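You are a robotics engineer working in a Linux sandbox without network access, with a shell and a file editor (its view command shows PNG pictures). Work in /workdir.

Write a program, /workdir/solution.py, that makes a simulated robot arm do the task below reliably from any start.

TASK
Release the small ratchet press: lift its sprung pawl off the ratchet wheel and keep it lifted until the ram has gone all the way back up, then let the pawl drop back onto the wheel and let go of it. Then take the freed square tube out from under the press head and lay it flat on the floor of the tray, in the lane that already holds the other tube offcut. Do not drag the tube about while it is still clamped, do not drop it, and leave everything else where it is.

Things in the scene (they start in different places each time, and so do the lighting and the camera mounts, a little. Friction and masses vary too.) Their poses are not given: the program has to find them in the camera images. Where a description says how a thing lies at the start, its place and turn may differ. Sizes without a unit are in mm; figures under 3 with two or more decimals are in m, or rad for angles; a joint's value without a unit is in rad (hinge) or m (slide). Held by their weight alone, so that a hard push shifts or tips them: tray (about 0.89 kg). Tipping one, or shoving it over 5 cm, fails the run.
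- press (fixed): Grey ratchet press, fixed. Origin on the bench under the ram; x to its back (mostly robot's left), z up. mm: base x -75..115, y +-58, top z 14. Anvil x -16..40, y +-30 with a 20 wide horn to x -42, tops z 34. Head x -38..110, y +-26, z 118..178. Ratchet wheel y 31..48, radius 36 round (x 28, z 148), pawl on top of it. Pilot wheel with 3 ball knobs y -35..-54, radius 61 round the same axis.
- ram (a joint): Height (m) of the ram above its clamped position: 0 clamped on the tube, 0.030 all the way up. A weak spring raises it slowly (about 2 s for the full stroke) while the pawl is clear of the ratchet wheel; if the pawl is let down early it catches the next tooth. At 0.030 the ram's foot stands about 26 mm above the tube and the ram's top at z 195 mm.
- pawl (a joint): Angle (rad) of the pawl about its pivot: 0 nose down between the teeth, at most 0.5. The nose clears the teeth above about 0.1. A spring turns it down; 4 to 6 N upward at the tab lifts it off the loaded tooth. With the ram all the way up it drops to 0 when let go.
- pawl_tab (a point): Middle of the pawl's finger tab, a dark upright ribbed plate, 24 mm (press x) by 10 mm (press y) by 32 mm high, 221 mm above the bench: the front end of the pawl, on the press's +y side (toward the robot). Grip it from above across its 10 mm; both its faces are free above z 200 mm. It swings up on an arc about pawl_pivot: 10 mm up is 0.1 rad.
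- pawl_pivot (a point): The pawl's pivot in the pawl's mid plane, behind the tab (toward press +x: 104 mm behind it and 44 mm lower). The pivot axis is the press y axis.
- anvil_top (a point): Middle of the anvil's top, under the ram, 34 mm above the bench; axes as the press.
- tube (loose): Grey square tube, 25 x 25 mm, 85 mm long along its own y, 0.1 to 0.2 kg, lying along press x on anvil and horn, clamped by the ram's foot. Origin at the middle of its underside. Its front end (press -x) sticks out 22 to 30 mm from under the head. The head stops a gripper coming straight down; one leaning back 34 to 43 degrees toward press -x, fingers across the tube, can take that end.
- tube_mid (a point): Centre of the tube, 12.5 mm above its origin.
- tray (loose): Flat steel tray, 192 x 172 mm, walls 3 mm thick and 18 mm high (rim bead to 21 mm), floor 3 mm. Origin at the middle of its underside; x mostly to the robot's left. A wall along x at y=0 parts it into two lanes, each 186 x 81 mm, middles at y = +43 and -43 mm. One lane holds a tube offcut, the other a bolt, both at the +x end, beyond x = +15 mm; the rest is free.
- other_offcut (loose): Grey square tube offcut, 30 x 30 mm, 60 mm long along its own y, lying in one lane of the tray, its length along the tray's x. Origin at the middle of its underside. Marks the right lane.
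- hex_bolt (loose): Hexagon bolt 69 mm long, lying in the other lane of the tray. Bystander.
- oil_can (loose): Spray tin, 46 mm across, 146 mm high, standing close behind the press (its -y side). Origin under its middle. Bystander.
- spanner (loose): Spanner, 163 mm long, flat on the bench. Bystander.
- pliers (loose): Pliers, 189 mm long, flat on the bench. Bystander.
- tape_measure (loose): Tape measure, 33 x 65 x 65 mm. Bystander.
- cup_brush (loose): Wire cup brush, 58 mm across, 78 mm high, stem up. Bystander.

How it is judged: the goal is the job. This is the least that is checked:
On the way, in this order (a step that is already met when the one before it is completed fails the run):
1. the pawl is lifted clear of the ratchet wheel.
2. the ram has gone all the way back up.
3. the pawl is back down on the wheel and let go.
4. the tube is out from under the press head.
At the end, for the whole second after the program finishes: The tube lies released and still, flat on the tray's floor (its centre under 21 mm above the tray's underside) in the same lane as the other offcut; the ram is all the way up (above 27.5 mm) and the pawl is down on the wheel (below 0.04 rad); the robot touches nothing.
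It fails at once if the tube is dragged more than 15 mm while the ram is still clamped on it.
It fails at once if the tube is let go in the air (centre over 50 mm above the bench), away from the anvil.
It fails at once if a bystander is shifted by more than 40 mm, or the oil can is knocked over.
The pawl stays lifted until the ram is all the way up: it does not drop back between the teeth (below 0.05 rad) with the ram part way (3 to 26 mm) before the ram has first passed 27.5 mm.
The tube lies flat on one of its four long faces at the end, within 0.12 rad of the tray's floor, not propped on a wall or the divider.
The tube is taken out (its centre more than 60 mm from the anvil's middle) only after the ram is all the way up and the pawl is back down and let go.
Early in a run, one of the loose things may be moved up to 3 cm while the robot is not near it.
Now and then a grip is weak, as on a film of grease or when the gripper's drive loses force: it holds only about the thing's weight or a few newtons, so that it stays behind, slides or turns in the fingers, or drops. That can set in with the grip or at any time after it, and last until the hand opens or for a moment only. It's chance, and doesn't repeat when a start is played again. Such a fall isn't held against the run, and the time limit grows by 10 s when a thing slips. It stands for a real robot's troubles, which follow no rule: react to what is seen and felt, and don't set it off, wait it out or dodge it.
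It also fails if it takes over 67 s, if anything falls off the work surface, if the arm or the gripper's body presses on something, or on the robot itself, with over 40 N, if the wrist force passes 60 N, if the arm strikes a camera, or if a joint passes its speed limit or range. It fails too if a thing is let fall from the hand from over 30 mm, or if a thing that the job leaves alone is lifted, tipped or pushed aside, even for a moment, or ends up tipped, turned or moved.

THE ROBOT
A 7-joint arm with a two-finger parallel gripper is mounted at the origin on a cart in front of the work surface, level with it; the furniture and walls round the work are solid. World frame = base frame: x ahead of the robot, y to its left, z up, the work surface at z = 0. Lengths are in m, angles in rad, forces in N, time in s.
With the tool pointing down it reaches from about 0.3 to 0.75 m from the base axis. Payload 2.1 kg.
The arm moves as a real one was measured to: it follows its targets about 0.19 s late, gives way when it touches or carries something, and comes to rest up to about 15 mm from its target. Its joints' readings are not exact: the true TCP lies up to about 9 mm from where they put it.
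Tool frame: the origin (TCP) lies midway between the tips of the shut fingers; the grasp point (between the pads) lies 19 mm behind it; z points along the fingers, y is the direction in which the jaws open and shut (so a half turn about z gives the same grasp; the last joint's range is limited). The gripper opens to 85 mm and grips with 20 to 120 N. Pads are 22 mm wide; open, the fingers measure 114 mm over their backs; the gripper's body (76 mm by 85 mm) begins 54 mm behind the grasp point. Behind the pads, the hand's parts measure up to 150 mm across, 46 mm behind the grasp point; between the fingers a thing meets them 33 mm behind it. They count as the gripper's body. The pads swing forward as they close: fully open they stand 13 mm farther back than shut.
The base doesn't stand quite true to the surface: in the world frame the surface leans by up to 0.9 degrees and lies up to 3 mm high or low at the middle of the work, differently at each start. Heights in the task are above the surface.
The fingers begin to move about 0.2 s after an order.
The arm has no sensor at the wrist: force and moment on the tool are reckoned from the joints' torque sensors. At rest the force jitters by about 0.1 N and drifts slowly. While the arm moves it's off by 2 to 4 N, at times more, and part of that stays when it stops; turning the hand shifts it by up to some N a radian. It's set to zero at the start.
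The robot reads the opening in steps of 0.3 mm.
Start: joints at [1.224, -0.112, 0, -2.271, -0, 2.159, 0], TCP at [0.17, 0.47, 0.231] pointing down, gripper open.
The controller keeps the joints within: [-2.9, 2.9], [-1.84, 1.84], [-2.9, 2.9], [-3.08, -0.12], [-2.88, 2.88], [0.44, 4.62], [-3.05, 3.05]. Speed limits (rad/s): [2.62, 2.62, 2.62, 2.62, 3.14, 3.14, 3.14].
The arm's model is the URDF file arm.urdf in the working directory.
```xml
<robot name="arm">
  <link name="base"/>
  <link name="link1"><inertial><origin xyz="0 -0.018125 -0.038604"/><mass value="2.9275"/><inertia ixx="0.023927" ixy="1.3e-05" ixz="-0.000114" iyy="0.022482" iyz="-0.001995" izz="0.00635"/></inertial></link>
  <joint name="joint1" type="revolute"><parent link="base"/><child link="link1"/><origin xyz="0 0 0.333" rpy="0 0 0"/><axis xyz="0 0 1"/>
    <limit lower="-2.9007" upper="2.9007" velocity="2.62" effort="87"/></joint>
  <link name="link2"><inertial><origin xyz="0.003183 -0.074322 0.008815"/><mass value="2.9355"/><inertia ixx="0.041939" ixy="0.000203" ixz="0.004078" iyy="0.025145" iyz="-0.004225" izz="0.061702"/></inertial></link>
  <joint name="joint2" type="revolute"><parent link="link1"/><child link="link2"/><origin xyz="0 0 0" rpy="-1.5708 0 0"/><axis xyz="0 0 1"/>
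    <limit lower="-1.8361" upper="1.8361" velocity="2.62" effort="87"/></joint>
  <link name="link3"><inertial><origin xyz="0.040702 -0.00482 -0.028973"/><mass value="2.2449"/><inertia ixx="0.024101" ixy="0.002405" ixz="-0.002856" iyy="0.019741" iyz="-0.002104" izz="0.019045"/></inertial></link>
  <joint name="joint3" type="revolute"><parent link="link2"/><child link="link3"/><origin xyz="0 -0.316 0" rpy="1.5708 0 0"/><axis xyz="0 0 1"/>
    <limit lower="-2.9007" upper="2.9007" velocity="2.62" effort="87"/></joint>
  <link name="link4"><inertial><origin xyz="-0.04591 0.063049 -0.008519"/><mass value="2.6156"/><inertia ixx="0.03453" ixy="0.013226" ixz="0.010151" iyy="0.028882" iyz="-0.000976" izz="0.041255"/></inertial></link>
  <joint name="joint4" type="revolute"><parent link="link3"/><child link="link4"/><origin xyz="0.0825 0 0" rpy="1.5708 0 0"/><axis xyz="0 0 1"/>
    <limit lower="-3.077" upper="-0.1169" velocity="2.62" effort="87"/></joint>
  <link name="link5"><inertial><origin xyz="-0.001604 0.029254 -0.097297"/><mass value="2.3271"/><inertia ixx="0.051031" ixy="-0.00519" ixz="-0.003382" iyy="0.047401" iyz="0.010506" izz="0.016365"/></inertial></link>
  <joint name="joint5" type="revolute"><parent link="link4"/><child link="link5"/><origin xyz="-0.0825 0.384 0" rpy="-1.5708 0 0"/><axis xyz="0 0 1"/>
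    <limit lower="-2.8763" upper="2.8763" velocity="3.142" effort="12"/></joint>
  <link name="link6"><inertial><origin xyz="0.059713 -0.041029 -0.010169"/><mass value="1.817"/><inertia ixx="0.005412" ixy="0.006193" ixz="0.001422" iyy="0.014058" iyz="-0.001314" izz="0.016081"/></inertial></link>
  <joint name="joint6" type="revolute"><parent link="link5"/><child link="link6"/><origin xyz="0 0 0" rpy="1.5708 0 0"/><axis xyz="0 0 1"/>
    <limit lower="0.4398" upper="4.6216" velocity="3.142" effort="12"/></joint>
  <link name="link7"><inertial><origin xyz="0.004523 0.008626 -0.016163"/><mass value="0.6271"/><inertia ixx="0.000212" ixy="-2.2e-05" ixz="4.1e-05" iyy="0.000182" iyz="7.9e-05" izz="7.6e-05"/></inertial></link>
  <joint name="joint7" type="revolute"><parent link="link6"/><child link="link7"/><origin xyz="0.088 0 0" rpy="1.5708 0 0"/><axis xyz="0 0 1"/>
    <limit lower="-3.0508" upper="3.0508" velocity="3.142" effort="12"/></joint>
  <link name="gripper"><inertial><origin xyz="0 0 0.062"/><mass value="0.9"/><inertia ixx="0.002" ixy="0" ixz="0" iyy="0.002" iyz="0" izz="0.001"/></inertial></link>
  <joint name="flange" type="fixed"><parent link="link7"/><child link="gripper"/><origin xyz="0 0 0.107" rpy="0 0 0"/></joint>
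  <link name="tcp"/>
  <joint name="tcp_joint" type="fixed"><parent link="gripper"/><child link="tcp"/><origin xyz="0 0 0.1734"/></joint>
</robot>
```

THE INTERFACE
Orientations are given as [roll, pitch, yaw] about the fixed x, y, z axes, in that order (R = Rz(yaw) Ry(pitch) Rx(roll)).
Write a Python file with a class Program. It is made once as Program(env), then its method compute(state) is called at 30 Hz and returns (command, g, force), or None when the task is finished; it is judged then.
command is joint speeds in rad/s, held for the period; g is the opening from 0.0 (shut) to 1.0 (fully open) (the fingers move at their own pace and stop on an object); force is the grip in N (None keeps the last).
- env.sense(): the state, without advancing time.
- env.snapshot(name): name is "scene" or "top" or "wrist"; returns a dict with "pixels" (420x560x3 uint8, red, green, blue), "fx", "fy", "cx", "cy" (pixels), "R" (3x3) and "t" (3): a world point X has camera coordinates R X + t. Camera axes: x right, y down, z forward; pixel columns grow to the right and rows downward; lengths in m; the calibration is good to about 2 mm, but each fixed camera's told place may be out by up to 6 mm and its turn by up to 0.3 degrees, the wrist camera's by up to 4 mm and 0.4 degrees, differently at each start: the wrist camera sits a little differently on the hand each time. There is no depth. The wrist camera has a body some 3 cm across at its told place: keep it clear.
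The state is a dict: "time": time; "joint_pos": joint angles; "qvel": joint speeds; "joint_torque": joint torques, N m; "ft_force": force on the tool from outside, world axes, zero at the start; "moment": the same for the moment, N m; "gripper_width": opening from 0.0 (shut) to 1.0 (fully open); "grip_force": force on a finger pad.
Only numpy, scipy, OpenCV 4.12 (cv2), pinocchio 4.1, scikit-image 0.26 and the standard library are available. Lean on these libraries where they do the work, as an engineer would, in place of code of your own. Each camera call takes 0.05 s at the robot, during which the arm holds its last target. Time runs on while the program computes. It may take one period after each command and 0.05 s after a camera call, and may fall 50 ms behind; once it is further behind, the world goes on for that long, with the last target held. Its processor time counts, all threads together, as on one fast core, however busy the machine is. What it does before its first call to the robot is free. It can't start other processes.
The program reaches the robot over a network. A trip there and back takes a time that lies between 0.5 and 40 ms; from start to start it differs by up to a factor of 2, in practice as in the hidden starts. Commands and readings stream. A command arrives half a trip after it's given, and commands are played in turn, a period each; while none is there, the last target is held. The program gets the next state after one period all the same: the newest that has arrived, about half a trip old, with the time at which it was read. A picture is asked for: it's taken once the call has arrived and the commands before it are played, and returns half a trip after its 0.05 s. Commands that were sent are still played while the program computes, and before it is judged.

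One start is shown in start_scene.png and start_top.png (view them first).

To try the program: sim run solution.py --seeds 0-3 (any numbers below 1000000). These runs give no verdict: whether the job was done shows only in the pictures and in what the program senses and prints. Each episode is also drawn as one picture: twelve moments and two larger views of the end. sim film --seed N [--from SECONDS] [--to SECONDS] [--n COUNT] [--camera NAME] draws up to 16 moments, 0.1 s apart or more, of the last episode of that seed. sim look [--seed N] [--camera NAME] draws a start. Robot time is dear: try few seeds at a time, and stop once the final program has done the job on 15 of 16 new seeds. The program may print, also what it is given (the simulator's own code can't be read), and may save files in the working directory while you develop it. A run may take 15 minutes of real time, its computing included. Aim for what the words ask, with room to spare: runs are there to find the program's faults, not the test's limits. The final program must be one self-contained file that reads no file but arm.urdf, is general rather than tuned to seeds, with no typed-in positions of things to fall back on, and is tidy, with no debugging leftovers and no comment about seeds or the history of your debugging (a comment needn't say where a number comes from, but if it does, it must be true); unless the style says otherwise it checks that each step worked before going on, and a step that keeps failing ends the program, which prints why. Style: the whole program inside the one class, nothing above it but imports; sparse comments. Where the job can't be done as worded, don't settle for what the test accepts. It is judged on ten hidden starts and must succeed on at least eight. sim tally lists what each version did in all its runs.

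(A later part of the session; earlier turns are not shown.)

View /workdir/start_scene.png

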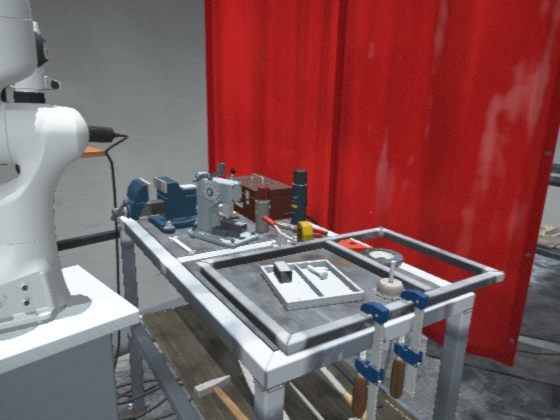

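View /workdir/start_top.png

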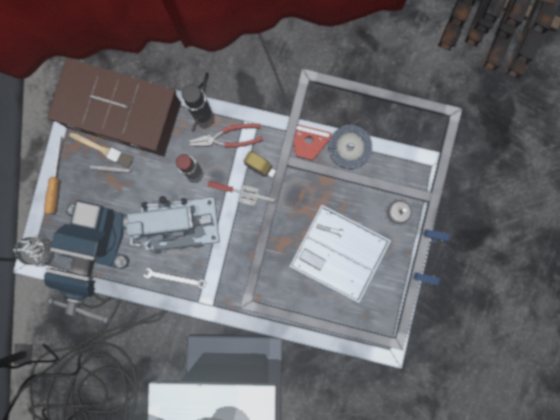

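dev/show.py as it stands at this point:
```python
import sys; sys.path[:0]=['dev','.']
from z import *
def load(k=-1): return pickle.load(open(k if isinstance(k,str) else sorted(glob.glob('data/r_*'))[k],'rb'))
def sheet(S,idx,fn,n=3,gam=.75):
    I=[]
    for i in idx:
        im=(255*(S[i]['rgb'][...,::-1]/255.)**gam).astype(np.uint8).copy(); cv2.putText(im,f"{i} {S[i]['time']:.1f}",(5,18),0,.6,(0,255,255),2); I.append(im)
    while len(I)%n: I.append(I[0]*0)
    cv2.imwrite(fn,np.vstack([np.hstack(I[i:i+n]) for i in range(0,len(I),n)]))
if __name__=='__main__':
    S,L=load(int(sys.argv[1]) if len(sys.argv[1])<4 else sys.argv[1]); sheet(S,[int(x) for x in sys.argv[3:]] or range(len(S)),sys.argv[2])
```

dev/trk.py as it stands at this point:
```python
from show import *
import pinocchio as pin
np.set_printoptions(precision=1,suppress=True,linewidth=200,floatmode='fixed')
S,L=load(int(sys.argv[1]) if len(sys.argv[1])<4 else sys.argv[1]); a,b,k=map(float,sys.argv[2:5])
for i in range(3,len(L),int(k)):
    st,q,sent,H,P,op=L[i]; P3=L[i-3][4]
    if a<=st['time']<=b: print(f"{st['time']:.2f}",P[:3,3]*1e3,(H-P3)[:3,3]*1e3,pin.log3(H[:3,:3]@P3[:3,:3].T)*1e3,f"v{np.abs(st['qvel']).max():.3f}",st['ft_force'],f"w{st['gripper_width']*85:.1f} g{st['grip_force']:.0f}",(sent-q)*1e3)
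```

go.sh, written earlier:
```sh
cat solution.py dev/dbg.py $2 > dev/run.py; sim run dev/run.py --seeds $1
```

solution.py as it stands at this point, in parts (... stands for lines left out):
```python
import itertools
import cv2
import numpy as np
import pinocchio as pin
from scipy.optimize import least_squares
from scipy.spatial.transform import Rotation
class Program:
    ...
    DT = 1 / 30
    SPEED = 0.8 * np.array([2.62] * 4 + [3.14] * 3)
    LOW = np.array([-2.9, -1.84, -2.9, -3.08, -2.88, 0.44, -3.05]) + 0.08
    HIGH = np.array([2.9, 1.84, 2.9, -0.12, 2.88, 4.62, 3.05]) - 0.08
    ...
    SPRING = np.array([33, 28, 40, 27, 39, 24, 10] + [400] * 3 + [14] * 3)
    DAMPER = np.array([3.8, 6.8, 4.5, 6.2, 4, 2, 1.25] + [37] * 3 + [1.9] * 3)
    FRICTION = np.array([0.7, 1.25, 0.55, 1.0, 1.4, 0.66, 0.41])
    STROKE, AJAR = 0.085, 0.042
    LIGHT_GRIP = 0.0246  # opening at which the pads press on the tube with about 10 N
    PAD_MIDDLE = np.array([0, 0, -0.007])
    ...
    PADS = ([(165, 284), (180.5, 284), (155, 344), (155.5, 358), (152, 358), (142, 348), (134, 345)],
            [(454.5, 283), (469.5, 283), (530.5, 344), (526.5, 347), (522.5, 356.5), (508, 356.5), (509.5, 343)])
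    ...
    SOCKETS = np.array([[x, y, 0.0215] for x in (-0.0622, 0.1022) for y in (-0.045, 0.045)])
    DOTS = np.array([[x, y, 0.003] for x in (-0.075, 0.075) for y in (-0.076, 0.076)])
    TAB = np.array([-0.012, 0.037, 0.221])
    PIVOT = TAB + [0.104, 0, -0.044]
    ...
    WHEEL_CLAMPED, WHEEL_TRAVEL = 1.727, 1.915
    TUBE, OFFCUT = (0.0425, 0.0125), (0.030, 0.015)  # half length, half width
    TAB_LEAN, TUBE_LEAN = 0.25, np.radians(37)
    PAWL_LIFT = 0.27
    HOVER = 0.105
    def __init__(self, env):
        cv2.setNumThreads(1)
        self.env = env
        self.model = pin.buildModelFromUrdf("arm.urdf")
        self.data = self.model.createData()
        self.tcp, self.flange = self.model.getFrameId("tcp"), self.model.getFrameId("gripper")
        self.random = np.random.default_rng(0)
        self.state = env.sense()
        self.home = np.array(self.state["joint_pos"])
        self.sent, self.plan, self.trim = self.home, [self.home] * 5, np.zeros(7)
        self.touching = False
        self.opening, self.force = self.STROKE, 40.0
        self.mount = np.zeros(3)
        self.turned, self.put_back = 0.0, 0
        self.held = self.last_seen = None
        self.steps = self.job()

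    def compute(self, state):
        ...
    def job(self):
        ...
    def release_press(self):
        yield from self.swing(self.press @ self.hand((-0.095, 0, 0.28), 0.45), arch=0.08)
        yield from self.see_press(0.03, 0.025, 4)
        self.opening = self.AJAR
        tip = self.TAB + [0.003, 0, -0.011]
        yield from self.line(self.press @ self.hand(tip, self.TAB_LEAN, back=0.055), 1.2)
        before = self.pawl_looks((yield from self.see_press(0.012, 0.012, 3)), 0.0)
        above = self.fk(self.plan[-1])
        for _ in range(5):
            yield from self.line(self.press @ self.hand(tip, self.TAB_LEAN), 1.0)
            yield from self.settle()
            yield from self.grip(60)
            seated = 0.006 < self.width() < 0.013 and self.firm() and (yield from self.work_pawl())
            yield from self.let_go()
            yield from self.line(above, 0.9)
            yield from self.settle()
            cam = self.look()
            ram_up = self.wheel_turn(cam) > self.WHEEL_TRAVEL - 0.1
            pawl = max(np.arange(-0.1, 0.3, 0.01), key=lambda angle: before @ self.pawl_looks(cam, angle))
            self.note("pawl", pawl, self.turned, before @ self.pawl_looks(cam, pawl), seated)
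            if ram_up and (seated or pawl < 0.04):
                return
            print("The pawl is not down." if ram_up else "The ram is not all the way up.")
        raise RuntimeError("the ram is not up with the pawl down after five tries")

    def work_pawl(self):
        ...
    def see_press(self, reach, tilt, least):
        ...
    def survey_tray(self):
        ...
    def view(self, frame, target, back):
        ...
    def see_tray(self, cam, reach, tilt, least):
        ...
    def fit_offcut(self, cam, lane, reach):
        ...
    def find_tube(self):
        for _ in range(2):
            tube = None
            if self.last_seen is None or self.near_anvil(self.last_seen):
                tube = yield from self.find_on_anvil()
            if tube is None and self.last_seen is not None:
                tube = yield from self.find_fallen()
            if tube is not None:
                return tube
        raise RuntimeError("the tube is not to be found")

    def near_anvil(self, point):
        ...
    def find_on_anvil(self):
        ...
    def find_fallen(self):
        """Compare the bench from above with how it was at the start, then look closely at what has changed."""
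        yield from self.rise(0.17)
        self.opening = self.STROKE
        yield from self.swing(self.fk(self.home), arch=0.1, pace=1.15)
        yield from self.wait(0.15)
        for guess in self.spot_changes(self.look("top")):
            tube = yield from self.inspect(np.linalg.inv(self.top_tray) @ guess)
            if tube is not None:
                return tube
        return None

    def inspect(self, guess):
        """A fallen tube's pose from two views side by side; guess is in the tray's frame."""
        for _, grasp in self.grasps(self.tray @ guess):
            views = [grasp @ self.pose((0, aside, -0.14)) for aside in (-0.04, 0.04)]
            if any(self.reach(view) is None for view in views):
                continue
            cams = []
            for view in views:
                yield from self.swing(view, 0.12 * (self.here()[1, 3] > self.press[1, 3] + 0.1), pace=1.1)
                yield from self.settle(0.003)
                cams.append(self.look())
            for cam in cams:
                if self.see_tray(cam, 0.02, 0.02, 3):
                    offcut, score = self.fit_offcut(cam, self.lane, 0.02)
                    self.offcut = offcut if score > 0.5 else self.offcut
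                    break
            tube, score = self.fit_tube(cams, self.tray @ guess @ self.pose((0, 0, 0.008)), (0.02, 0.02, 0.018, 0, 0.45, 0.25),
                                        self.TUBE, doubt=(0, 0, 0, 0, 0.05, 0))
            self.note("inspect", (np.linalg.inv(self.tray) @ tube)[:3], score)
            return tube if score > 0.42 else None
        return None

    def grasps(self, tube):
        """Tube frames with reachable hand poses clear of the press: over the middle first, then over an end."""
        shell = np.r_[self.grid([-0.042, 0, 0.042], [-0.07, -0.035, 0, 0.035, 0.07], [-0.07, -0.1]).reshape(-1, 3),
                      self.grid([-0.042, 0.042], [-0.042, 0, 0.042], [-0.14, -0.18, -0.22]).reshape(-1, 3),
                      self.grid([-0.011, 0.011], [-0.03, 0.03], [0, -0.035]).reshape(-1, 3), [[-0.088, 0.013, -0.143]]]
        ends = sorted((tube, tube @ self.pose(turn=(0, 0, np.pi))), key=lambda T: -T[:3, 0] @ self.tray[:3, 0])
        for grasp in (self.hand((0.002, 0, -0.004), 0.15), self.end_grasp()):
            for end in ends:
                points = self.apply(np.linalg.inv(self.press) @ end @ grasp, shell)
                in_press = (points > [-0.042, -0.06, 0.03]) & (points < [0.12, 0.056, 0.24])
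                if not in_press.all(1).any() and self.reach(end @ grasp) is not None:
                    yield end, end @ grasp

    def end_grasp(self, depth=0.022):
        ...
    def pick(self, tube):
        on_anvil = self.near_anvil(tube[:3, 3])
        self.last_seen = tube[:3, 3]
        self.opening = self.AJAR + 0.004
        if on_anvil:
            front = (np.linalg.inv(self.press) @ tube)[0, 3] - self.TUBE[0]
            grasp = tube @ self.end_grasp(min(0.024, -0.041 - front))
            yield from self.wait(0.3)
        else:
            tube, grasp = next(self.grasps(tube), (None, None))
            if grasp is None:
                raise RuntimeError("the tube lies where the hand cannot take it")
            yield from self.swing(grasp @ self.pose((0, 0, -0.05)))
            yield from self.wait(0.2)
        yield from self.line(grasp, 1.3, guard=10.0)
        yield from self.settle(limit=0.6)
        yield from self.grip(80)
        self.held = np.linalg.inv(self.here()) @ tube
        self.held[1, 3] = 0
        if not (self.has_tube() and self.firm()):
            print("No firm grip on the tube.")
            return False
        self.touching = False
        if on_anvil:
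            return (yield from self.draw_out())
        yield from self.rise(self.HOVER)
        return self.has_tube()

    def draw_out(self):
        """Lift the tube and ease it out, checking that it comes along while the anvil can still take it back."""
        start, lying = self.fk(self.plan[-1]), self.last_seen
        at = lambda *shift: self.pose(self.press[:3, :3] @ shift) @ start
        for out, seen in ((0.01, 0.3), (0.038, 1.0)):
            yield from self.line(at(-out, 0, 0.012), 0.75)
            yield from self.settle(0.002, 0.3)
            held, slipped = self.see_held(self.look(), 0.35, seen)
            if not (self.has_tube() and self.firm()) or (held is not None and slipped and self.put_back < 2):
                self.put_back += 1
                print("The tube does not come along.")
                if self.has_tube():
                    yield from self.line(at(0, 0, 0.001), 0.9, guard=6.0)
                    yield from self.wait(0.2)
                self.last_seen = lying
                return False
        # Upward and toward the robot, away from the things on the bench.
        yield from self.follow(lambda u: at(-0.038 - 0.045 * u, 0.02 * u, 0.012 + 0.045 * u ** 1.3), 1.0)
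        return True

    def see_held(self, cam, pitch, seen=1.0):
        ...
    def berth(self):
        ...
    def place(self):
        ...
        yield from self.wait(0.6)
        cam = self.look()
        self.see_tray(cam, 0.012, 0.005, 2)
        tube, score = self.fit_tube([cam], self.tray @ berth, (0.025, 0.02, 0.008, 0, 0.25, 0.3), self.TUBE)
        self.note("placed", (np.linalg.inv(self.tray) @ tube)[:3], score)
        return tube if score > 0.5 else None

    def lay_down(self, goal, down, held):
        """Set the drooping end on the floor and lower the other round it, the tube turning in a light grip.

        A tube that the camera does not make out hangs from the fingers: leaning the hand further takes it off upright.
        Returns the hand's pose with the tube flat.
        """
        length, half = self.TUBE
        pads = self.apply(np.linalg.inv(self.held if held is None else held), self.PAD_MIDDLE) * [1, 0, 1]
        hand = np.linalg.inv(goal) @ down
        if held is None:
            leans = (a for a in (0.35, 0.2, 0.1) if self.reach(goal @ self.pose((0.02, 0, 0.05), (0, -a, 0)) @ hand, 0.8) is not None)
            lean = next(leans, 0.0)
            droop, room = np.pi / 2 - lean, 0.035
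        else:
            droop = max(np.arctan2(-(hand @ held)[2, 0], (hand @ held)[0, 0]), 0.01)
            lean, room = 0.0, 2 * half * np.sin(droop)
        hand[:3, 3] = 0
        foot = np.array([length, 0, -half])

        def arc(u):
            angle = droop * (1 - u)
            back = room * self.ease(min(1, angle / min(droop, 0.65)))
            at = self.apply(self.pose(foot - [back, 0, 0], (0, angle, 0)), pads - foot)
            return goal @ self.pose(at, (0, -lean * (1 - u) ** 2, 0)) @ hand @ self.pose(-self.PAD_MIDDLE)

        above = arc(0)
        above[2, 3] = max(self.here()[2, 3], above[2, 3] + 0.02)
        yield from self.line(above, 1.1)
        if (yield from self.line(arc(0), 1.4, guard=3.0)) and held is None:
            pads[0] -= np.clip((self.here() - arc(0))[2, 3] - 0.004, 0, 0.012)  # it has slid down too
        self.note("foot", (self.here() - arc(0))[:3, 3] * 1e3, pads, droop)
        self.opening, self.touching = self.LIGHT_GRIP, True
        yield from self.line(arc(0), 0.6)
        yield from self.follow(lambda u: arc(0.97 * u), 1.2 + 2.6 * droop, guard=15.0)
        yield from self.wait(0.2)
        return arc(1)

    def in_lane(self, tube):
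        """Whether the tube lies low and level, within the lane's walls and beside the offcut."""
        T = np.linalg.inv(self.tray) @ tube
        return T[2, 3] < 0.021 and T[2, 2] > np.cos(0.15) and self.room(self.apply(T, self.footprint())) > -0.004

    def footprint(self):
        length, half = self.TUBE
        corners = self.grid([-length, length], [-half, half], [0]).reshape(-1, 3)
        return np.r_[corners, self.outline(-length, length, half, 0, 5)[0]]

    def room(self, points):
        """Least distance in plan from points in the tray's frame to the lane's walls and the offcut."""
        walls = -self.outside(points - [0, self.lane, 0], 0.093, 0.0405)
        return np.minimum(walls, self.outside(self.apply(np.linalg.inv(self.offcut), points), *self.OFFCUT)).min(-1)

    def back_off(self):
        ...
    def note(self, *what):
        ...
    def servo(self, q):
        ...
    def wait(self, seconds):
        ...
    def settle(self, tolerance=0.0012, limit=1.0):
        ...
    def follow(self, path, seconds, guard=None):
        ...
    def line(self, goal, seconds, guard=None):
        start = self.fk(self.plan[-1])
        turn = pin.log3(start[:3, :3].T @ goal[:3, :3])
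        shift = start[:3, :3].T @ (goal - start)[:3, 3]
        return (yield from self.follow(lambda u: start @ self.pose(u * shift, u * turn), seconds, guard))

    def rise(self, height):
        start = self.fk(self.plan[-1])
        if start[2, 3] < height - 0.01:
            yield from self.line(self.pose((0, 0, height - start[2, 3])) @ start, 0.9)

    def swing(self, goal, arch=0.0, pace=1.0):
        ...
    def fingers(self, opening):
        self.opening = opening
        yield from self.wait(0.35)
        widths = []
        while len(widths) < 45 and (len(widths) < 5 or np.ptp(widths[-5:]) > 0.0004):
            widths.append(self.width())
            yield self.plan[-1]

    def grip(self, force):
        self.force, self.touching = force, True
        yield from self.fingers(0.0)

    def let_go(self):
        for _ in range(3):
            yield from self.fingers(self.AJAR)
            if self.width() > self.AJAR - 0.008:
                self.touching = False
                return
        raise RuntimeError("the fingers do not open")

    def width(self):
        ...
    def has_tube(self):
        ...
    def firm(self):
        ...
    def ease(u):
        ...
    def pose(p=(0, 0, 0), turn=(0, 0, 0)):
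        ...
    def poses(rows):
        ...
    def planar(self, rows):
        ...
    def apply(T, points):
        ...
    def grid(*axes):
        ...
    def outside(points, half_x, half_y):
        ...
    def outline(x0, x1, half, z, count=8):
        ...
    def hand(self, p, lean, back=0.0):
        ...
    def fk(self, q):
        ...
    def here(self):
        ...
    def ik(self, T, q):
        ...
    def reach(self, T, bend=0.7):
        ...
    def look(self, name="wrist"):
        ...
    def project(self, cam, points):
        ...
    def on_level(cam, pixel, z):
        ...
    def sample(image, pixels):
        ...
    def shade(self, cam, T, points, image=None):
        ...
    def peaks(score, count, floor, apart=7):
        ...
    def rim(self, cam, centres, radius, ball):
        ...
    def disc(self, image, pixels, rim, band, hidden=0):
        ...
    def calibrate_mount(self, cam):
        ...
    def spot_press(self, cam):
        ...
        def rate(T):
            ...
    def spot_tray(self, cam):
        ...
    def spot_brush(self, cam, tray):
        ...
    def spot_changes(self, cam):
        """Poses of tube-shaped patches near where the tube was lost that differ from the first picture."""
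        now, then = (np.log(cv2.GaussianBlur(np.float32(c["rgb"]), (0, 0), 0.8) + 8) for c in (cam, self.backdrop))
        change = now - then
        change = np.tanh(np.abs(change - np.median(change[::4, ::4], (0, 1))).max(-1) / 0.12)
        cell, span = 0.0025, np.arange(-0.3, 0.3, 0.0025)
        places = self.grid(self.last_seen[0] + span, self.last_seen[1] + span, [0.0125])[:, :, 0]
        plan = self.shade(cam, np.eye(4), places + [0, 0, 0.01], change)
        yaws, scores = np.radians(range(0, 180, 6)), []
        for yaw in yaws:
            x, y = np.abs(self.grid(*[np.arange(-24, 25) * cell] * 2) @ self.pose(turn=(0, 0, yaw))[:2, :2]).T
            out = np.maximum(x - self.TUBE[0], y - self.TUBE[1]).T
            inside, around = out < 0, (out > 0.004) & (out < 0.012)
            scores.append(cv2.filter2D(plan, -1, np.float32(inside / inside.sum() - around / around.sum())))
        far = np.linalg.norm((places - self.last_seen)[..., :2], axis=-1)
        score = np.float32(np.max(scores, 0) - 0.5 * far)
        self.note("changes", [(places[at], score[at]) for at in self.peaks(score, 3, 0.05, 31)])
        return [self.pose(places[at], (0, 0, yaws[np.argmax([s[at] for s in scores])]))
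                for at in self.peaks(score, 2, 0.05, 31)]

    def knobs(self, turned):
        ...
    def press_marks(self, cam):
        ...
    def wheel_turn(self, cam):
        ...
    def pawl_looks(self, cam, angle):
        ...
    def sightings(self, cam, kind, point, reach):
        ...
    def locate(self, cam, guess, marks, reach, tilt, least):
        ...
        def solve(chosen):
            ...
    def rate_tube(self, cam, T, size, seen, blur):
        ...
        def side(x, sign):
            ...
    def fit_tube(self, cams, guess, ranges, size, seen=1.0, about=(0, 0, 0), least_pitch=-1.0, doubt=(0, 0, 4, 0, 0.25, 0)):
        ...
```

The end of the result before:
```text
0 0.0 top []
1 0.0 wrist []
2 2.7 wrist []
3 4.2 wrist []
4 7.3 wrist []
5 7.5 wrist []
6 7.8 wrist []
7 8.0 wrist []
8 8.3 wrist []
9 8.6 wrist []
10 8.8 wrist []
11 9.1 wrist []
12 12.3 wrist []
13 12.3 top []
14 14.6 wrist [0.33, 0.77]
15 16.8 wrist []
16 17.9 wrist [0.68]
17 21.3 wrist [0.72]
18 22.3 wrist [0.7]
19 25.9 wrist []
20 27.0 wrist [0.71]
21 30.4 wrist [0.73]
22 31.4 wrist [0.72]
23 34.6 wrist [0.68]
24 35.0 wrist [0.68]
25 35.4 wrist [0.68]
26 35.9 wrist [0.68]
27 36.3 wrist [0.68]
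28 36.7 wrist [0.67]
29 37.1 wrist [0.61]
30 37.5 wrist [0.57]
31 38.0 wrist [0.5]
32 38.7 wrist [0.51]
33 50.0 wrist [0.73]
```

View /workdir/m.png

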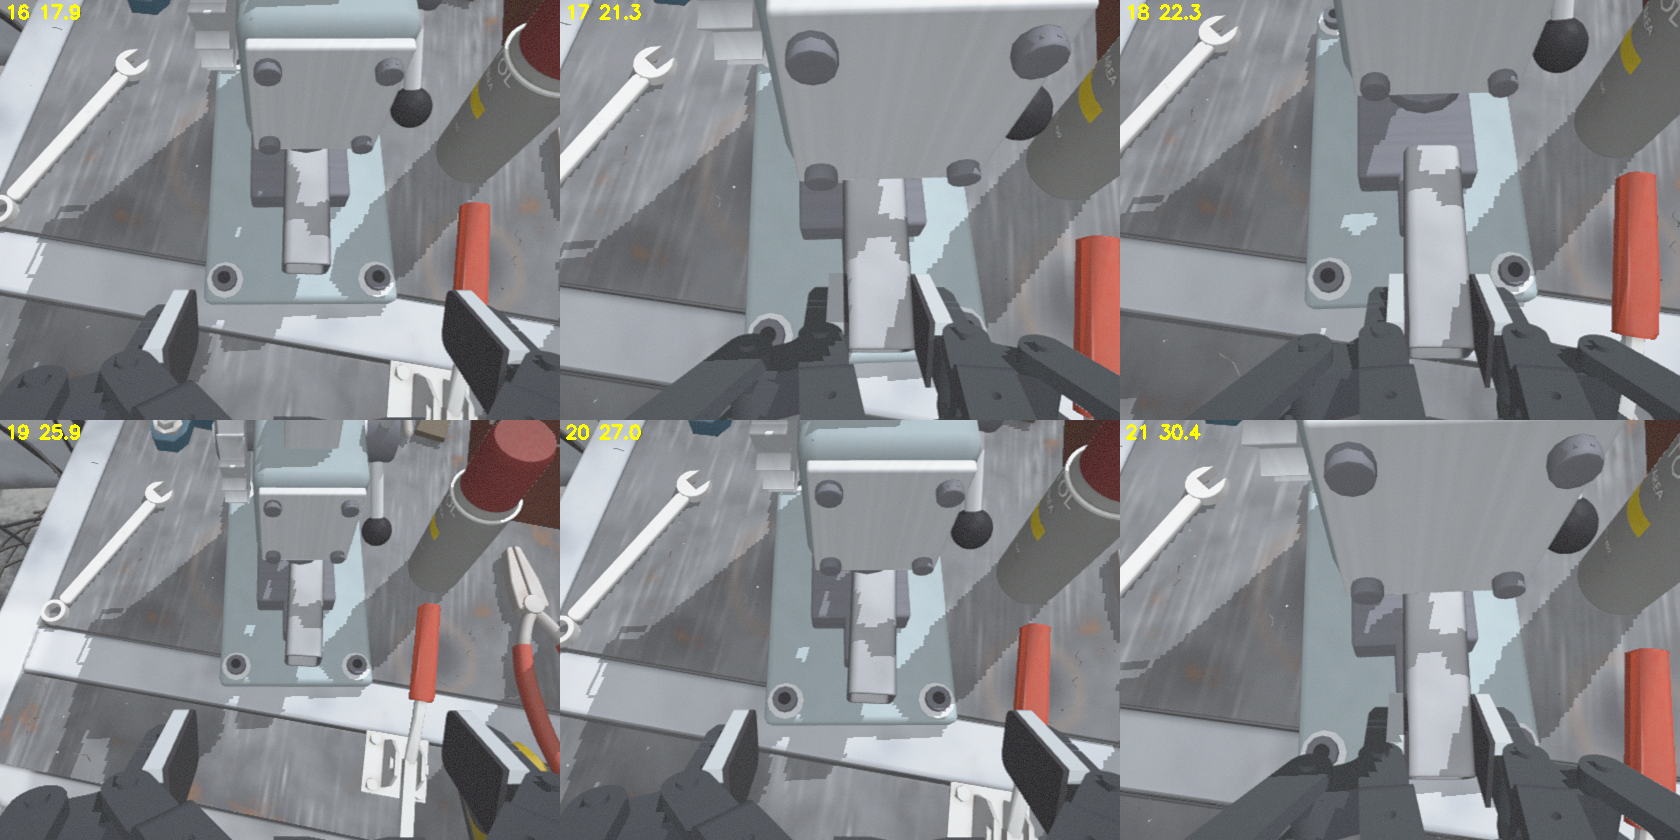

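```bash
cd /workdir && python3 - <<'E'
exec(open('dev/ed.py').read())
between("    def lay_down(","    def in_lane(",'''    def lay_down(self, goal, down, held):
        """Set the drooping end on the floor and lower the other round it, easing the grip if it resists.

        A tube that the camera does not make out hangs from the fingers: leaning the hand further takes it off upright.
        Returns the hand's pose with the tube flat.
        """
        length, half = self.TUBE
        pads = self.apply(np.linalg.inv(self.held if held is None else held), self.PAD_MIDDLE) * [1, 0, 1]
        hand = np.linalg.inv(goal) @ down
        if held is None:
            leaning = lambda a: self.reach(goal @ self.pose((0.02, 0, 0.05), (0, -a, 0)) @ hand, 0.8) is not None
            lean = next(filter(leaning, (0.35, 0.2, 0.1)), 0.0)
            droop, room = np.pi / 2 - lean, 0.035
        else:
            droop = max(np.arctan2(-(hand @ held)[2, 0], (hand @ held)[0, 0]), 0.01)
            lean, room = 0.0, 2 * half * np.sin(droop)
        hand[:3, 3] = 0
        foot, reached = np.array([length, 0, -half]), 0.0

        def arc(u):
            nonlocal reached
            reached, angle = u, droop * (1 - u)
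            back = room * self.ease(min(1, angle / min(droop, 0.65)))
            at = self.apply(self.pose(foot - [back, 0, 0], (0, angle, 0)), pads - foot)
            return goal @ self.pose(at, (0, -lean * (1 - u) ** 2, 0)) @ hand @ self.pose(-self.PAD_MIDDLE)

        above = arc(0)
        above[2, 3] = max(self.here()[2, 3], above[2, 3] + 0.02)
        yield from self.line(above, 1.1)
        resists = yield from self.line(self.pose((0, 0, -0.005)) @ arc(0), 1.6, guard=3.5)
        if held is None:
            pads[0] -= np.clip((self.here() - arc(0))[2, 3] - 0.004, 0, 0.012)  # it may have slid down too
        self.note("foot", (self.here() - arc(0))[:3, 3] * 1e3, pads, droop, resists)
        self.touching = True
        for _ in range(2):
            begin, guard = reached, 4.0
            if resists:
                self.opening, guard = self.LIGHT_GRIP, 15.0
            yield from self.line(arc(begin), 0.6)
            resists = yield from self.follow(lambda u: arc(begin + (1 - begin) * 0.97 * u),
                                             1.2 + 2.6 * droop * (1 - begin), guard)
            if not resists:
                break
        yield from self.wait(0.2)
        return arc(1)

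''')
save()
E
cat > dev/e3.py <<'E'

    def follow(s,*a,**k):
        g=Base.follow(s,*a,**k)
        while True:
            try: q=next(g)
            except StopIteration as e: return e.value
            if s.held is not None and s.opening==0 and not hasattr(s,'did') and s.has_tube():
                t=(s.here()@s.held)[:3,3]; u=(t[1]-s.press[1,3])/(s.tray[1,3]-s.press[1,3])
                if u>DROP: s.did=1; s.opening=0.0252; s.tdrop=s.state['time']; print('DROP',t)
            if hasattr(s,'tdrop') and s.state['time']>s.tdrop+.5: s.opening=0; del s.tdrop
            yield q
import os
DROP=0.3
E
bash dev/go.sh 13 dev/e3.py | tail -32; sim tally | tail -2
```

```text
    12.3 #13 brush 0.874
    14.6 #14 locate 4 [3, 2, 1, 0] [0.97  0.963 0.969 0.961] 1.106 [-12.938   1.672  -0.658 -11.684  16.965   8.279]
    14.6 #14 offcut [ 0.053 -0.045  0.018] 0.627 0.278 brush [-0.119 -0.145  0.02 ]
    16.7 #15 locate 5 [4, 1, 0] [0.988 0.929 0.921] 0.876 [-2.617  7.394 -3.177 -6.074  5.529 -1.905]
    17.9 #16 locate 5 [4, 1, 0] [0.989 0.913 0.911] 0.149 [ 1.655  0.254  0.695 -0.522  0.562  0.334]
    17.9 #16 anvil [[ 0.999 -0.044  0.    -0.018] [ 0.044  0.999 -0.     0.003] [-0.     0.     1.     0.046]] 0.764
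    21.2 #17 held [[ 2.649 -0.719 -0.198] [ 2.583  0.088  2.38 ]] 0.668
    22.2 #18 held [[ 1.835 -0.391  0.176] [ 1.822 -0.908 -1.201]] 0.729
    23.3 #18 berth [-0.032 -0.045 -0.   ] 0.010 0.028
    DROP [ 0.536 -0.056  0.117]
    24.31 weak=True w=25.1 f=0
    25.0 #19 locate 4 [3, 2, 1] [0.977 0.966 0.952] 0.282 [ 0.301 -1.822  1.38  -2.005  1.22   3.271]
    25.0 #19 held [[ 8.005 -3.434  9.638] [ 7.955 -0.885 11.035]] 0.390
    The tube has dropped.
    29.5 #20 changes [(array([ 0.567, -0.189,  0.013]), np.float32(0.61719316))]
    33.5 #22 inspect [[ 0.847 -0.477  0.236  0.117] [ 0.459  0.879  0.129 -0.012] [-0.269 -0.001  0.963  0.029]] 0.560
    No firm grip on the tube.
    41.9 #23 changes [(array([ 0.57 , -0.189,  0.013]), np.float32(0.64320517)), (array([0.643, 0.074, 0.013]), np.float32(0.4241291)), (array([0.563, 0.014, 0.013]), np.float32(0.27297577))]
    46.0 #25 inspect [[ 0.854 -0.474  0.217  0.118] [ 0.458  0.881  0.119 -0.016] [-0.248 -0.002  0.969  0.029]] 0.562
    No firm grip on the tube.
    54.5 #26 changes [(array([ 0.574, -0.19 ,  0.013]), np.float32(0.63248014)), (array([0.644, 0.072, 0.013]), np.float32(0.41681215)), (array([0.564, 0.015, 0.013]), np.float32(0.27514726))]
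    58.5 #28 inspect [[ 0.841 -0.473  0.262  0.119] [ 0.451  0.881  0.143 -0.019] [-0.298 -0.002  0.954  0.03 ]] 0.560
    61.91 weak=False w=23.6 f=77
    62.8 #28 berth [-0.032 -0.045 -0.   ] 0.010 0.028
    64.3 #29 locate 4 [3, 1] [0.957 0.971] 0.312 [ 1.14  -2.23   3.065  0.001 -0.159 10.327]
    67.0 #29 touch [ 0.13  -1.153 -1.037]
    70.0 #30 locate 4 [3, 1, 0] [0.975 0.949 0.967] 0.732 [ -2.264   4.079  -4.322   0.396  -0.471 -12.322]
    70.0 #30 placed [[ 1.     0.003 -0.01  -0.028] [-0.003  1.     0.    -0.047] [ 0.01   0.     1.     0.011]] 0.748
    Done at 70.0 s.
    data/r_1799225688017.pkl
seed 13 drawn, picture: /workdir/pics/film_22_13.png
1 run
version 17, dev/run.py: 1 runs, on seeds 13; peak wrist force 9 N, highest fall 71 mm, largest shift of a thing to be left alone 14 mm
The program as it stands hasn't run.
```

```bash
cd /workdir && python3 dev/show.py -1 m.png 20 21 22 24 25 28; python3 dev/trk.py -1 33.5 39 6 | cut -c1-120; cat dev/off.py dev/fits.py
```

View /workdir/m.png

```text
33.80 [ 520.2 -215.5  145.7] [-0.0 -0.1 -0.3] [-0.2 -0.2 -0.3] v0.001 [ 4.6 -0.3  0.4] w84.9 g0 [ -1.2   8.7   7.2   5.8
34.00 [ 525.8 -215.3  134.6] [-0.8  0.3  2.3] [10.8 -4.6  1.5] v0.140 [ 4.0 -0.4  0.5] w82.5 g0 [ 24.6  53.1   6.9  23.8
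34.20 [ 542.5 -210.5  108.2] [-3.3 -0.5  5.6] [20.4 -5.0  1.2] v0.789 [3.6 1.2 0.8] w55.1 g0 [ 26.6  54.2   2.2  28.8 -9
34.40 [ 561.9 -198.3   83.1] [-4.3 -1.0  4.4] [16.9  0.9 -0.5] v0.825 [3.8 0.8 0.5] w46.1 g0 [  7.8  29.0   1.0  26.4 -6
34.60 [ 570.0 -191.1   73.4] [-1.8 -1.4  3.5] [ 7.7  0.5 -1.2] v0.382 [4.7 0.9 0.3] w46.1 g0 [ -8.2   6.5   2.5  17.5 -2
34.80 [ 570.1 -191.0   73.1] [-0.4 -0.2  1.2] [ 2.4 -0.6  0.1] v0.004 [4.0 1.1 0.0] w46.1 g0 [ -2.1  16.8   3.9  21.1 -2
35.00 [ 570.1 -191.0   72.7] [-0.2 -0.0  0.6] [ 0.9 -0.0 -0.1] v0.017 [ 4.2  1.5 -0.0] w46.1 g0 [ -8.1  21.9   7.5  20.7
35.20 [ 570.2 -191.8   67.7] [0.2 0.4 0.6] [ 0.6 -1.0  0.4] v0.046 [4.5 1.0 0.0] w46.1 g0 [-18.2  33.6  13.8  27.2 -34.0
35.40 [ 570.2 -193.4   56.5] [0.4 1.4 1.6] [ 0.4 -0.3  0.5] v0.111 [4.5 1.1 0.6] w46.1 g0 [-20.7  38.9  13.7  29.7 -35.7
35.60 [ 570.3 -195.4   42.5] [0.4 0.6 2.3] [ 0.2 -0.1 -0.1] v0.151 [4.0 1.4 0.9] w46.1 g0 [-19.6  35.9  13.4  29.6 -36.2
35.80 [ 570.3 -197.2   30.6] [0.1 0.4 2.0] [ 0.3  0.0 -0.2] v0.138 [4.4 1.3 0.7] w46.1 g0 [-19.1  26.8  13.0  26.4 -35.4
36.00 [ 570.4 -198.0   24.5] [0.2 0.3 1.3] [ 0.2 -0.1 -0.1] v0.078 [5.0 0.1 0.4] w46.1 g0 [-16.5  15.8  11.4  19.0 -33.1
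36.20 [ 570.4 -198.2   23.7] [0.1 0.3 0.3] [ 0.5 -0.1  0.3] v0.010 [5.4 0.7 0.1] w46.1 g0 [-10.3   7.5   6.2  11.0 -27.1
36.40 [ 570.4 -198.2   23.7] [0.0 0.3 0.2] [0.6 0.0 0.3] v0.002 [5.5 0.9 0.3] w46.1 g0 [-10.8   9.9   6.3  12.5 -29.7   
36.60 [ 570.4 -198.2   23.7] [0.0 0.3 0.2] [0.6 0.0 0.3] v0.001 [ 5.5  0.5 -0.1] w46.1 g0 [-10.8  10.3   6.3  12.5 -29.7
36.80 [ 570.4 -198.2   23.7] [0.5 0.1 0.6] [ 0.3 -1.1  0.4] v0.019 [6.1 1.7 1.3] w23.9 g77 [-10.1   5.5   6.2   3.5 -28.
37.00 [ 570.4 -198.2   23.7] [0.6 0.1 0.6] [ 0.2 -1.2  0.4] v0.007 [ 5.7  0.9 -0.9] w24.5 g27 [-10.5   2.9   6.1   2.3 -
37.20 [ 570.4 -198.2   23.7] [0.5 0.1 0.4] [ 0.3 -0.9  0.4] v0.001 [5.6 1.2 0.0] w24.8 g4 [-10.5   0.1   6.2  -0.0 -27.6
37.40 [ 570.4 -198.2   23.7] [0.5 0.1 0.4] [ 0.3 -0.9  0.4] v0.003 [ 5.0  1.3 -0.1] w27.1 g0 [-10.3  -0.3   6.1  -0.2 -2
37.60 [ 570.4 -198.2   23.7] [0.5 0.1 0.4] [ 0.3 -0.9  0.4] v0.002 [5.2 1.0 0.1] w42.0 g0 [-10.5   0.3   6.0  -0.0 -27.7
37.80 [ 570.4 -197.9   25.4] [0.5 0.1 0.4] [ 0.3 -0.9  0.4] v0.001 [ 5.0  1.2 -0.0] w42.0 g0 [  1.3 -36.5  -0.6 -17.5  1
38.00 [ 570.3 -195.5   42.2] [ 1.4 -1.5 -4.0] [-1.2 -3.1 -0.0] v0.112 [ 5.1  1.3 -1.5] w42.0 g0 [  7.6 -70.3  -1.4 -32.7
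38.20 [ 570.2 -191.4   70.0] [ 1.9 -3.5 -5.8] [-6.7 -1.1 -2.7] v0.320 [ 4.5  0.4 -1.3] w42.0 g0 [  5.9 -53.6  -2.9 -29.8
38.40 [ 570.1 -188.6   89.7] [ 0.7 -0.9 -4.6] [-1.9  0.4 -1.5] v0.239 [ 4.2  0.6 -0.8] w42.0 g0 [  2.7 -25.4  -3.3 -20.1
38.60 [ 570.0 -188.1   93.0] [-0.4 -0.8 -1.9] [-1.3  1.1 -0.8] v0.052 [5.1 0.9 0.2] w42.0 g0 [  3.0 -20.3  -2.1  -6.0  3
38.80 [ 570.0 -188.1  101.7] [-0.4 -0.2 -2.2] [-0.4  1.0 -0.2] v0.051 [ 5.5  1.1 -1.0] w42.0 g0 [  5.2 -52.2  -2.9  -2.9
39.00 [ 570.0 -188.1  128.8] [-0.7  0.4 -4.5] [ 0.1 -0.4  0.6] v0.270 [ 5.0  0.5 -0.8] w42.0 g0 [  5.5 -45.6  -3.8   9.3
from show import *
from solution import Program
import time
np.set_printoptions(precision=3,suppress=True,linewidth=250)
o,l=pickle.load(open(sorted(glob.glob('data/p1*'))[0],'rb'))
class Env:
    def sense(s): return l[0][0]
    def snapshot(s,n): return s.c
e=Env(); P=Program(e); P.note=lambda *a: print('   ',*[str(x).replace('\n','') for x in a])
def cam(s):
    if 'R' in s: e.c=s; return P.look('x')
    g=cv2.cvtColor(s['rgb'],cv2.COLOR_RGB2GRAY).astype(np.float32); return dict(s,eye=np.linalg.inv(s['T'])[:3,3],grey=g,log=np.log(cv2.GaussianBlur(g,(0,0),.7)+8))
def draw(c,fits,k=3,r=90):
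    im=cv2.resize((255*(c['rgb'][...,::-1]/255.)**.75).astype(np.uint8),None,fx=k,fy=k,interpolation=cv2.INTER_CUBIC)
    for T,(L,h),sc in fits:
        p=(P.project(c,P.apply(T,[[-L,-h,h],[-L,h,h],[L,h,h],[L,-h,h]]))+.5)*k-.5
        for x in p: cv2.circle(im,tuple(np.int32(x)),2,(0,255,0),-1)
        cv2.polylines(im,[np.int32(p*16)],True,(0,200,0),1,cv2.LINE_AA,4)
    m=np.int32(p.mean(0)); im=np.pad(im,((r*k,r*k),(r*k,r*k),(0,0)))[max(m[1],0):m[1]+2*r*k,max(m[0],0):m[0]+2*r*k].copy(); im=cv2.resize(im,(400,400),interpolation=cv2.INTER_AREA); cv2.putText(im,f'{sc:.2f}',(5,20),0,.7,(0,255,255),2); return im
def tile(I,n,fn='m.png'):
    I=list(I)
    while len(I)%n: I.append(I[0]*0)
    cv2.imwrite(fn,np.vstack([np.hstack(I[i:i+n]) for i in range(0,len(I),n)]))
from off import *
I=[]
for k in sys.argv[1:]:
  S,L=load(int(k))
  for s in S:
    for a,(T,sc) in s['fits']: I.append(draw(cam(s),[(T,a[2],sc)],r=130 if s['held'] is not None else 90))
tile(I,5)
```

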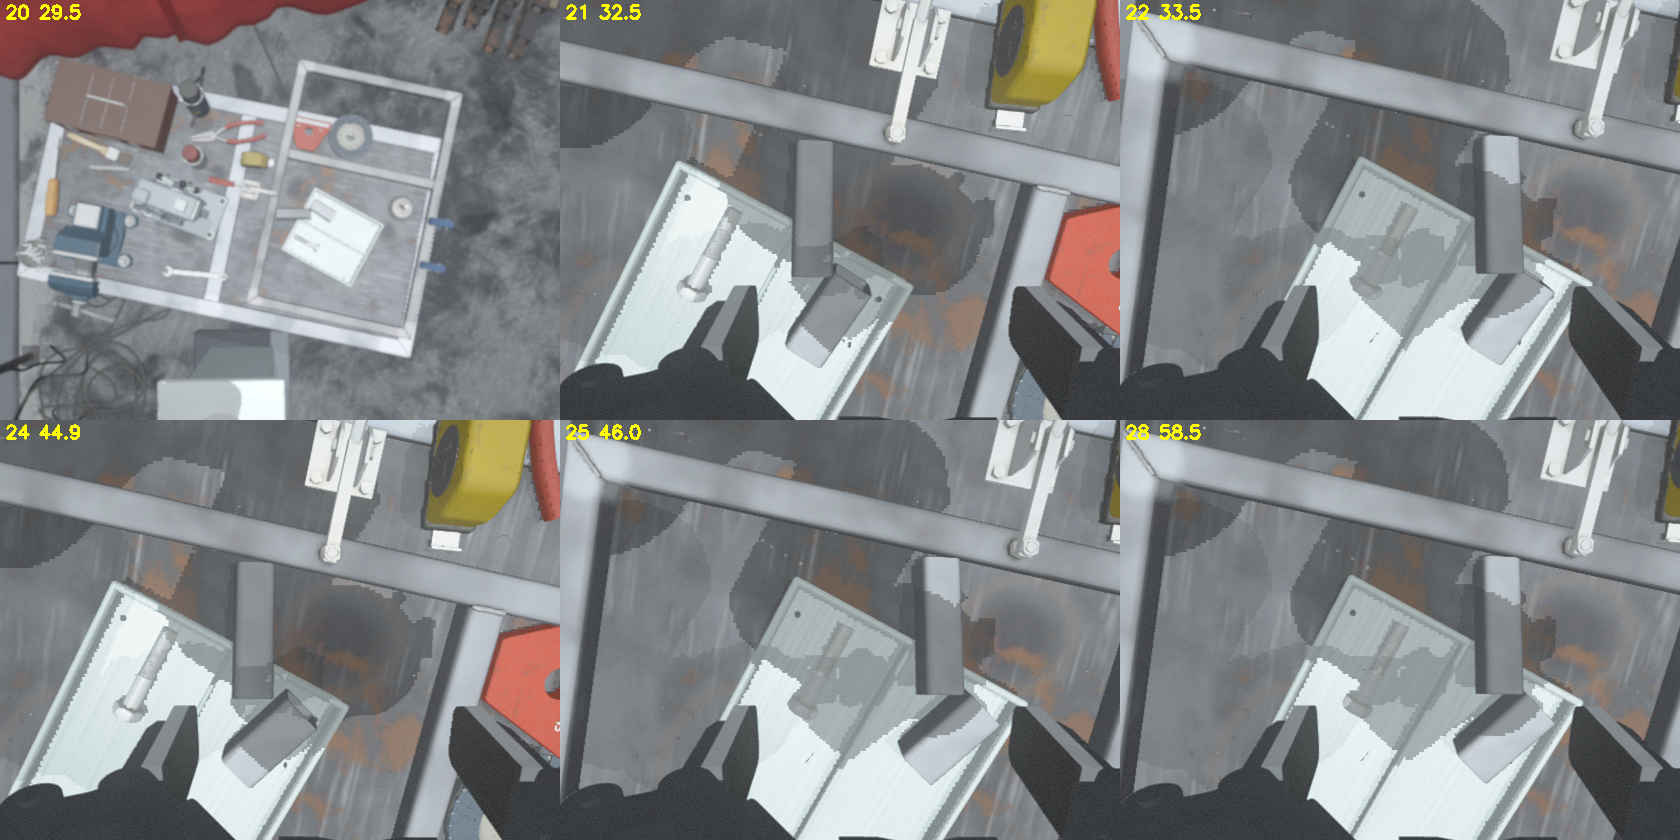

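```bash
cd /workdir && python3 - <<'E'
exec(open('dev/ed.py').read())
rep("""        yield from self.grip(80)
        self.held = np.linalg.inv(self.here()) @ tube
        self.held[1, 3] = 0
        if not (self.has_tube() and self.firm()):
            print("No firm grip on the tube.")
            return False
""","""        gripped = yield from self.grip(80, self.has_tube)
        self.lying, self.held = tube, np.linalg.inv(self.here()) @ tube
        self.held[1, 3] = 0
        if not gripped:
            return False
""")
between("    def grip(self","    def let_go",'''    def grip(self, force, fits):
        """Close the fingers, afresh if their drive gives way. Returns whether they hold something that fits."""
        for tries_left in (2, 1, 0):
            self.force, self.touching = force, True
            yield from self.fingers(0.0)
            if self.firm() and fits():
                return True
            print("No firm grip.")
            if self.firm() or not tries_left:
                return False
            yield from self.let_go()

''')
rep("""            yield from self.grip(60)
            seated = 0.006 < self.width() < 0.013 and self.firm() and (yield from self.work_pawl())
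""","""            gripped = yield from self.grip(60, lambda: 0.006 < self.width() < 0.013)
            seated = gripped and (yield from self.work_pawl())
""")
rep("self.held = self.last_seen = None","self.held = self.lying = self.last_seen = None")
rep("""                tube = yield from self.find_on_anvil()
            if tube is None and self.last_seen is not None:""","""                tube = yield from self.find_on_anvil()
            elif np.linalg.norm(self.last_seen - self.lying[:3, 3]) < 0.04 and not self.near_anvil(self.lying[:3, 3]):
                tube = yield from self.inspect(self.lying)
            if tube is None and self.last_seen is not None:""")
rep("tube = yield from self.inspect(np.linalg.inv(self.top_tray) @ guess)","tube = yield from self.inspect(self.tray @ np.linalg.inv(self.top_tray) @ guess @ self.pose((0, 0, 0.008)))")
between("    def inspect(","    def grasps(",'''    def inspect(self, guess):
        """A fallen tube's pose from two views side by side."""
        self.opening = self.STROKE
        for _, grasp in self.grasps(guess):
            views = [grasp @ self.pose((0, aside, -0.135)) for aside in (-0.04, 0.04)]
            if any(self.reach(view) is None for view in views):
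                continue
            cams = []
            for view in views:
                yield from self.swing(view, 0.12 * (self.here()[1, 3] > self.press[1, 3] + 0.1), pace=1.1)
                yield from self.settle(0.003)
                cams.append(self.look())
            for cam in cams:
                if self.see_tray(cam, 0.02, 0.02, 3):
                    offcut, score = self.fit_offcut(cam, self.lane, 0.02)
                    self.offcut = offcut if score > 0.5 else self.offcut
                    break
            ranges = (0.02, 0.02, 0.018, 0, 0.45, 0.25)
            tube, score = self.fit_tube(cams, guess, ranges, self.TUBE, doubt=(0, 0, 0, 0, 0.05, 0))
            self.note("inspect", (np.linalg.inv(self.tray) @ tube)[:3], score)
            return tube if score > 0.42 else None
        return None

''')
rep("""        cell, span = 0.0025,""","""        works = self.grid([-0.038, 0.115], [-0.06, 0.05], [0.09, 0.24]).reshape(-1, 3)
        cv2.fillConvexPoly(change, cv2.convexHull(np.int32(self.project(cam, self.apply(self.press, works)))), 0)
        cell, span = 0.0025,""")
rep("start, lying = self.fk(self.plan[-1]), self.last_seen","start = self.fk(self.plan[-1])")
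rep("self.last_seen = lying","self.last_seen = self.lying[:3, 3]")
rep("        self.last_seen = tube[:3, 3]\n        self.opening = self.AJAR + 0.004","        self.opening = self.AJAR + 0.004")
rep("        self.lying, self.held = tube, np.linalg.inv(self.here()) @ tube\n","        self.lying, self.last_seen = tube, tube[:3, 3]\n        self.held = np.linalg.inv(self.here()) @ tube\n")
save()
E
sed -i 's/^DROP=.*/DROP=0.2/; s/s.tdrop+.5/s.tdrop+.2/' dev/e3.py; bash dev/go.sh 14 dev/e3.py | tail -22; sim tally | tail -2
```

```text
    18.0 #16 locate 5 [4, 1, 0] [0.929 0.878 0.812] 0.296 [ 1.871 -0.733  0.537 -2.031  0.47   1.345]
    18.0 #16 anvil [[ 0.999  0.049 -0.    -0.02 ] [-0.049  0.999  0.     0.001] [-0.    -0.     1.     0.046]] 0.608
    21.3 #17 held [[ 0.436 -0.826 -0.768] [ 0.409 -0.222  0.861]] 0.723
    22.3 #18 held [[ 0.577 -0.449 -0.16 ] [ 0.572 -0.693  0.725]] 0.803
    DROP [ 0.575 -0.034  0.067]
    23.22 weak=True w=25.1 f=0
    23.4 #18 berth [-0.028  0.041 -0.   ] 0.010 0.114
    25.1 #19 locate 4 [3, 2] [0.913 0.942] 0.295 [ 2.193 -1.82   3.019 -0.282 -0.001  7.824]
    25.1 #19 held [[ 4.786  2.612  8.652] [ 4.658  4.532 12.9  ]] 0.321
    The tube has dropped.
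    29.5 #20 changes [(array([ 0.565, -0.071,  0.013]), np.float32(0.74862134)), (array([0.665, 0.081, 0.013]), np.float32(0.083407894))]
    33.2 #22 inspect [[ 0.717 -0.697  0.027  0.24 ] [ 0.696  0.717  0.026 -0.082] [-0.038  0.     0.999  0.015]] 0.527
    36.65 weak=False w=23.0 f=84
    37.5 #22 berth [-0.028  0.041 -0.   ] 0.010 0.114
    39.2 #23 locate 4 [3, 2, 0] [0.841 0.955 0.95 ] 0.768 [ 1.986 -2.874  2.496  1.624  2.448  1.852]
    42.0 #23 touch [-0.414 -0.325 -3.577]
    44.9 #24 locate 4 [3, 2, 1, 0] [0.889 0.948 0.931 0.836] 1.038 [-2.189  4.86  -3.886 -1.53   1.137 -4.94 ]
    44.9 #24 placed [[ 1.     0.002  0.007 -0.027] [-0.002  1.    -0.     0.041] [-0.007 -0.     1.     0.014]] 0.599
    Done at 44.9 s.
    data/r_1799225963446.pkl
seed 14 drawn, picture: /workdir/pics/film_23_14.png
1 run
version 18, dev/run.py: 1 runs, on seeds 14; peak wrist force 8 N, highest fall 35 mm, largest shift of a thing to be left alone 0 mm
The program as it stands hasn't run.
```

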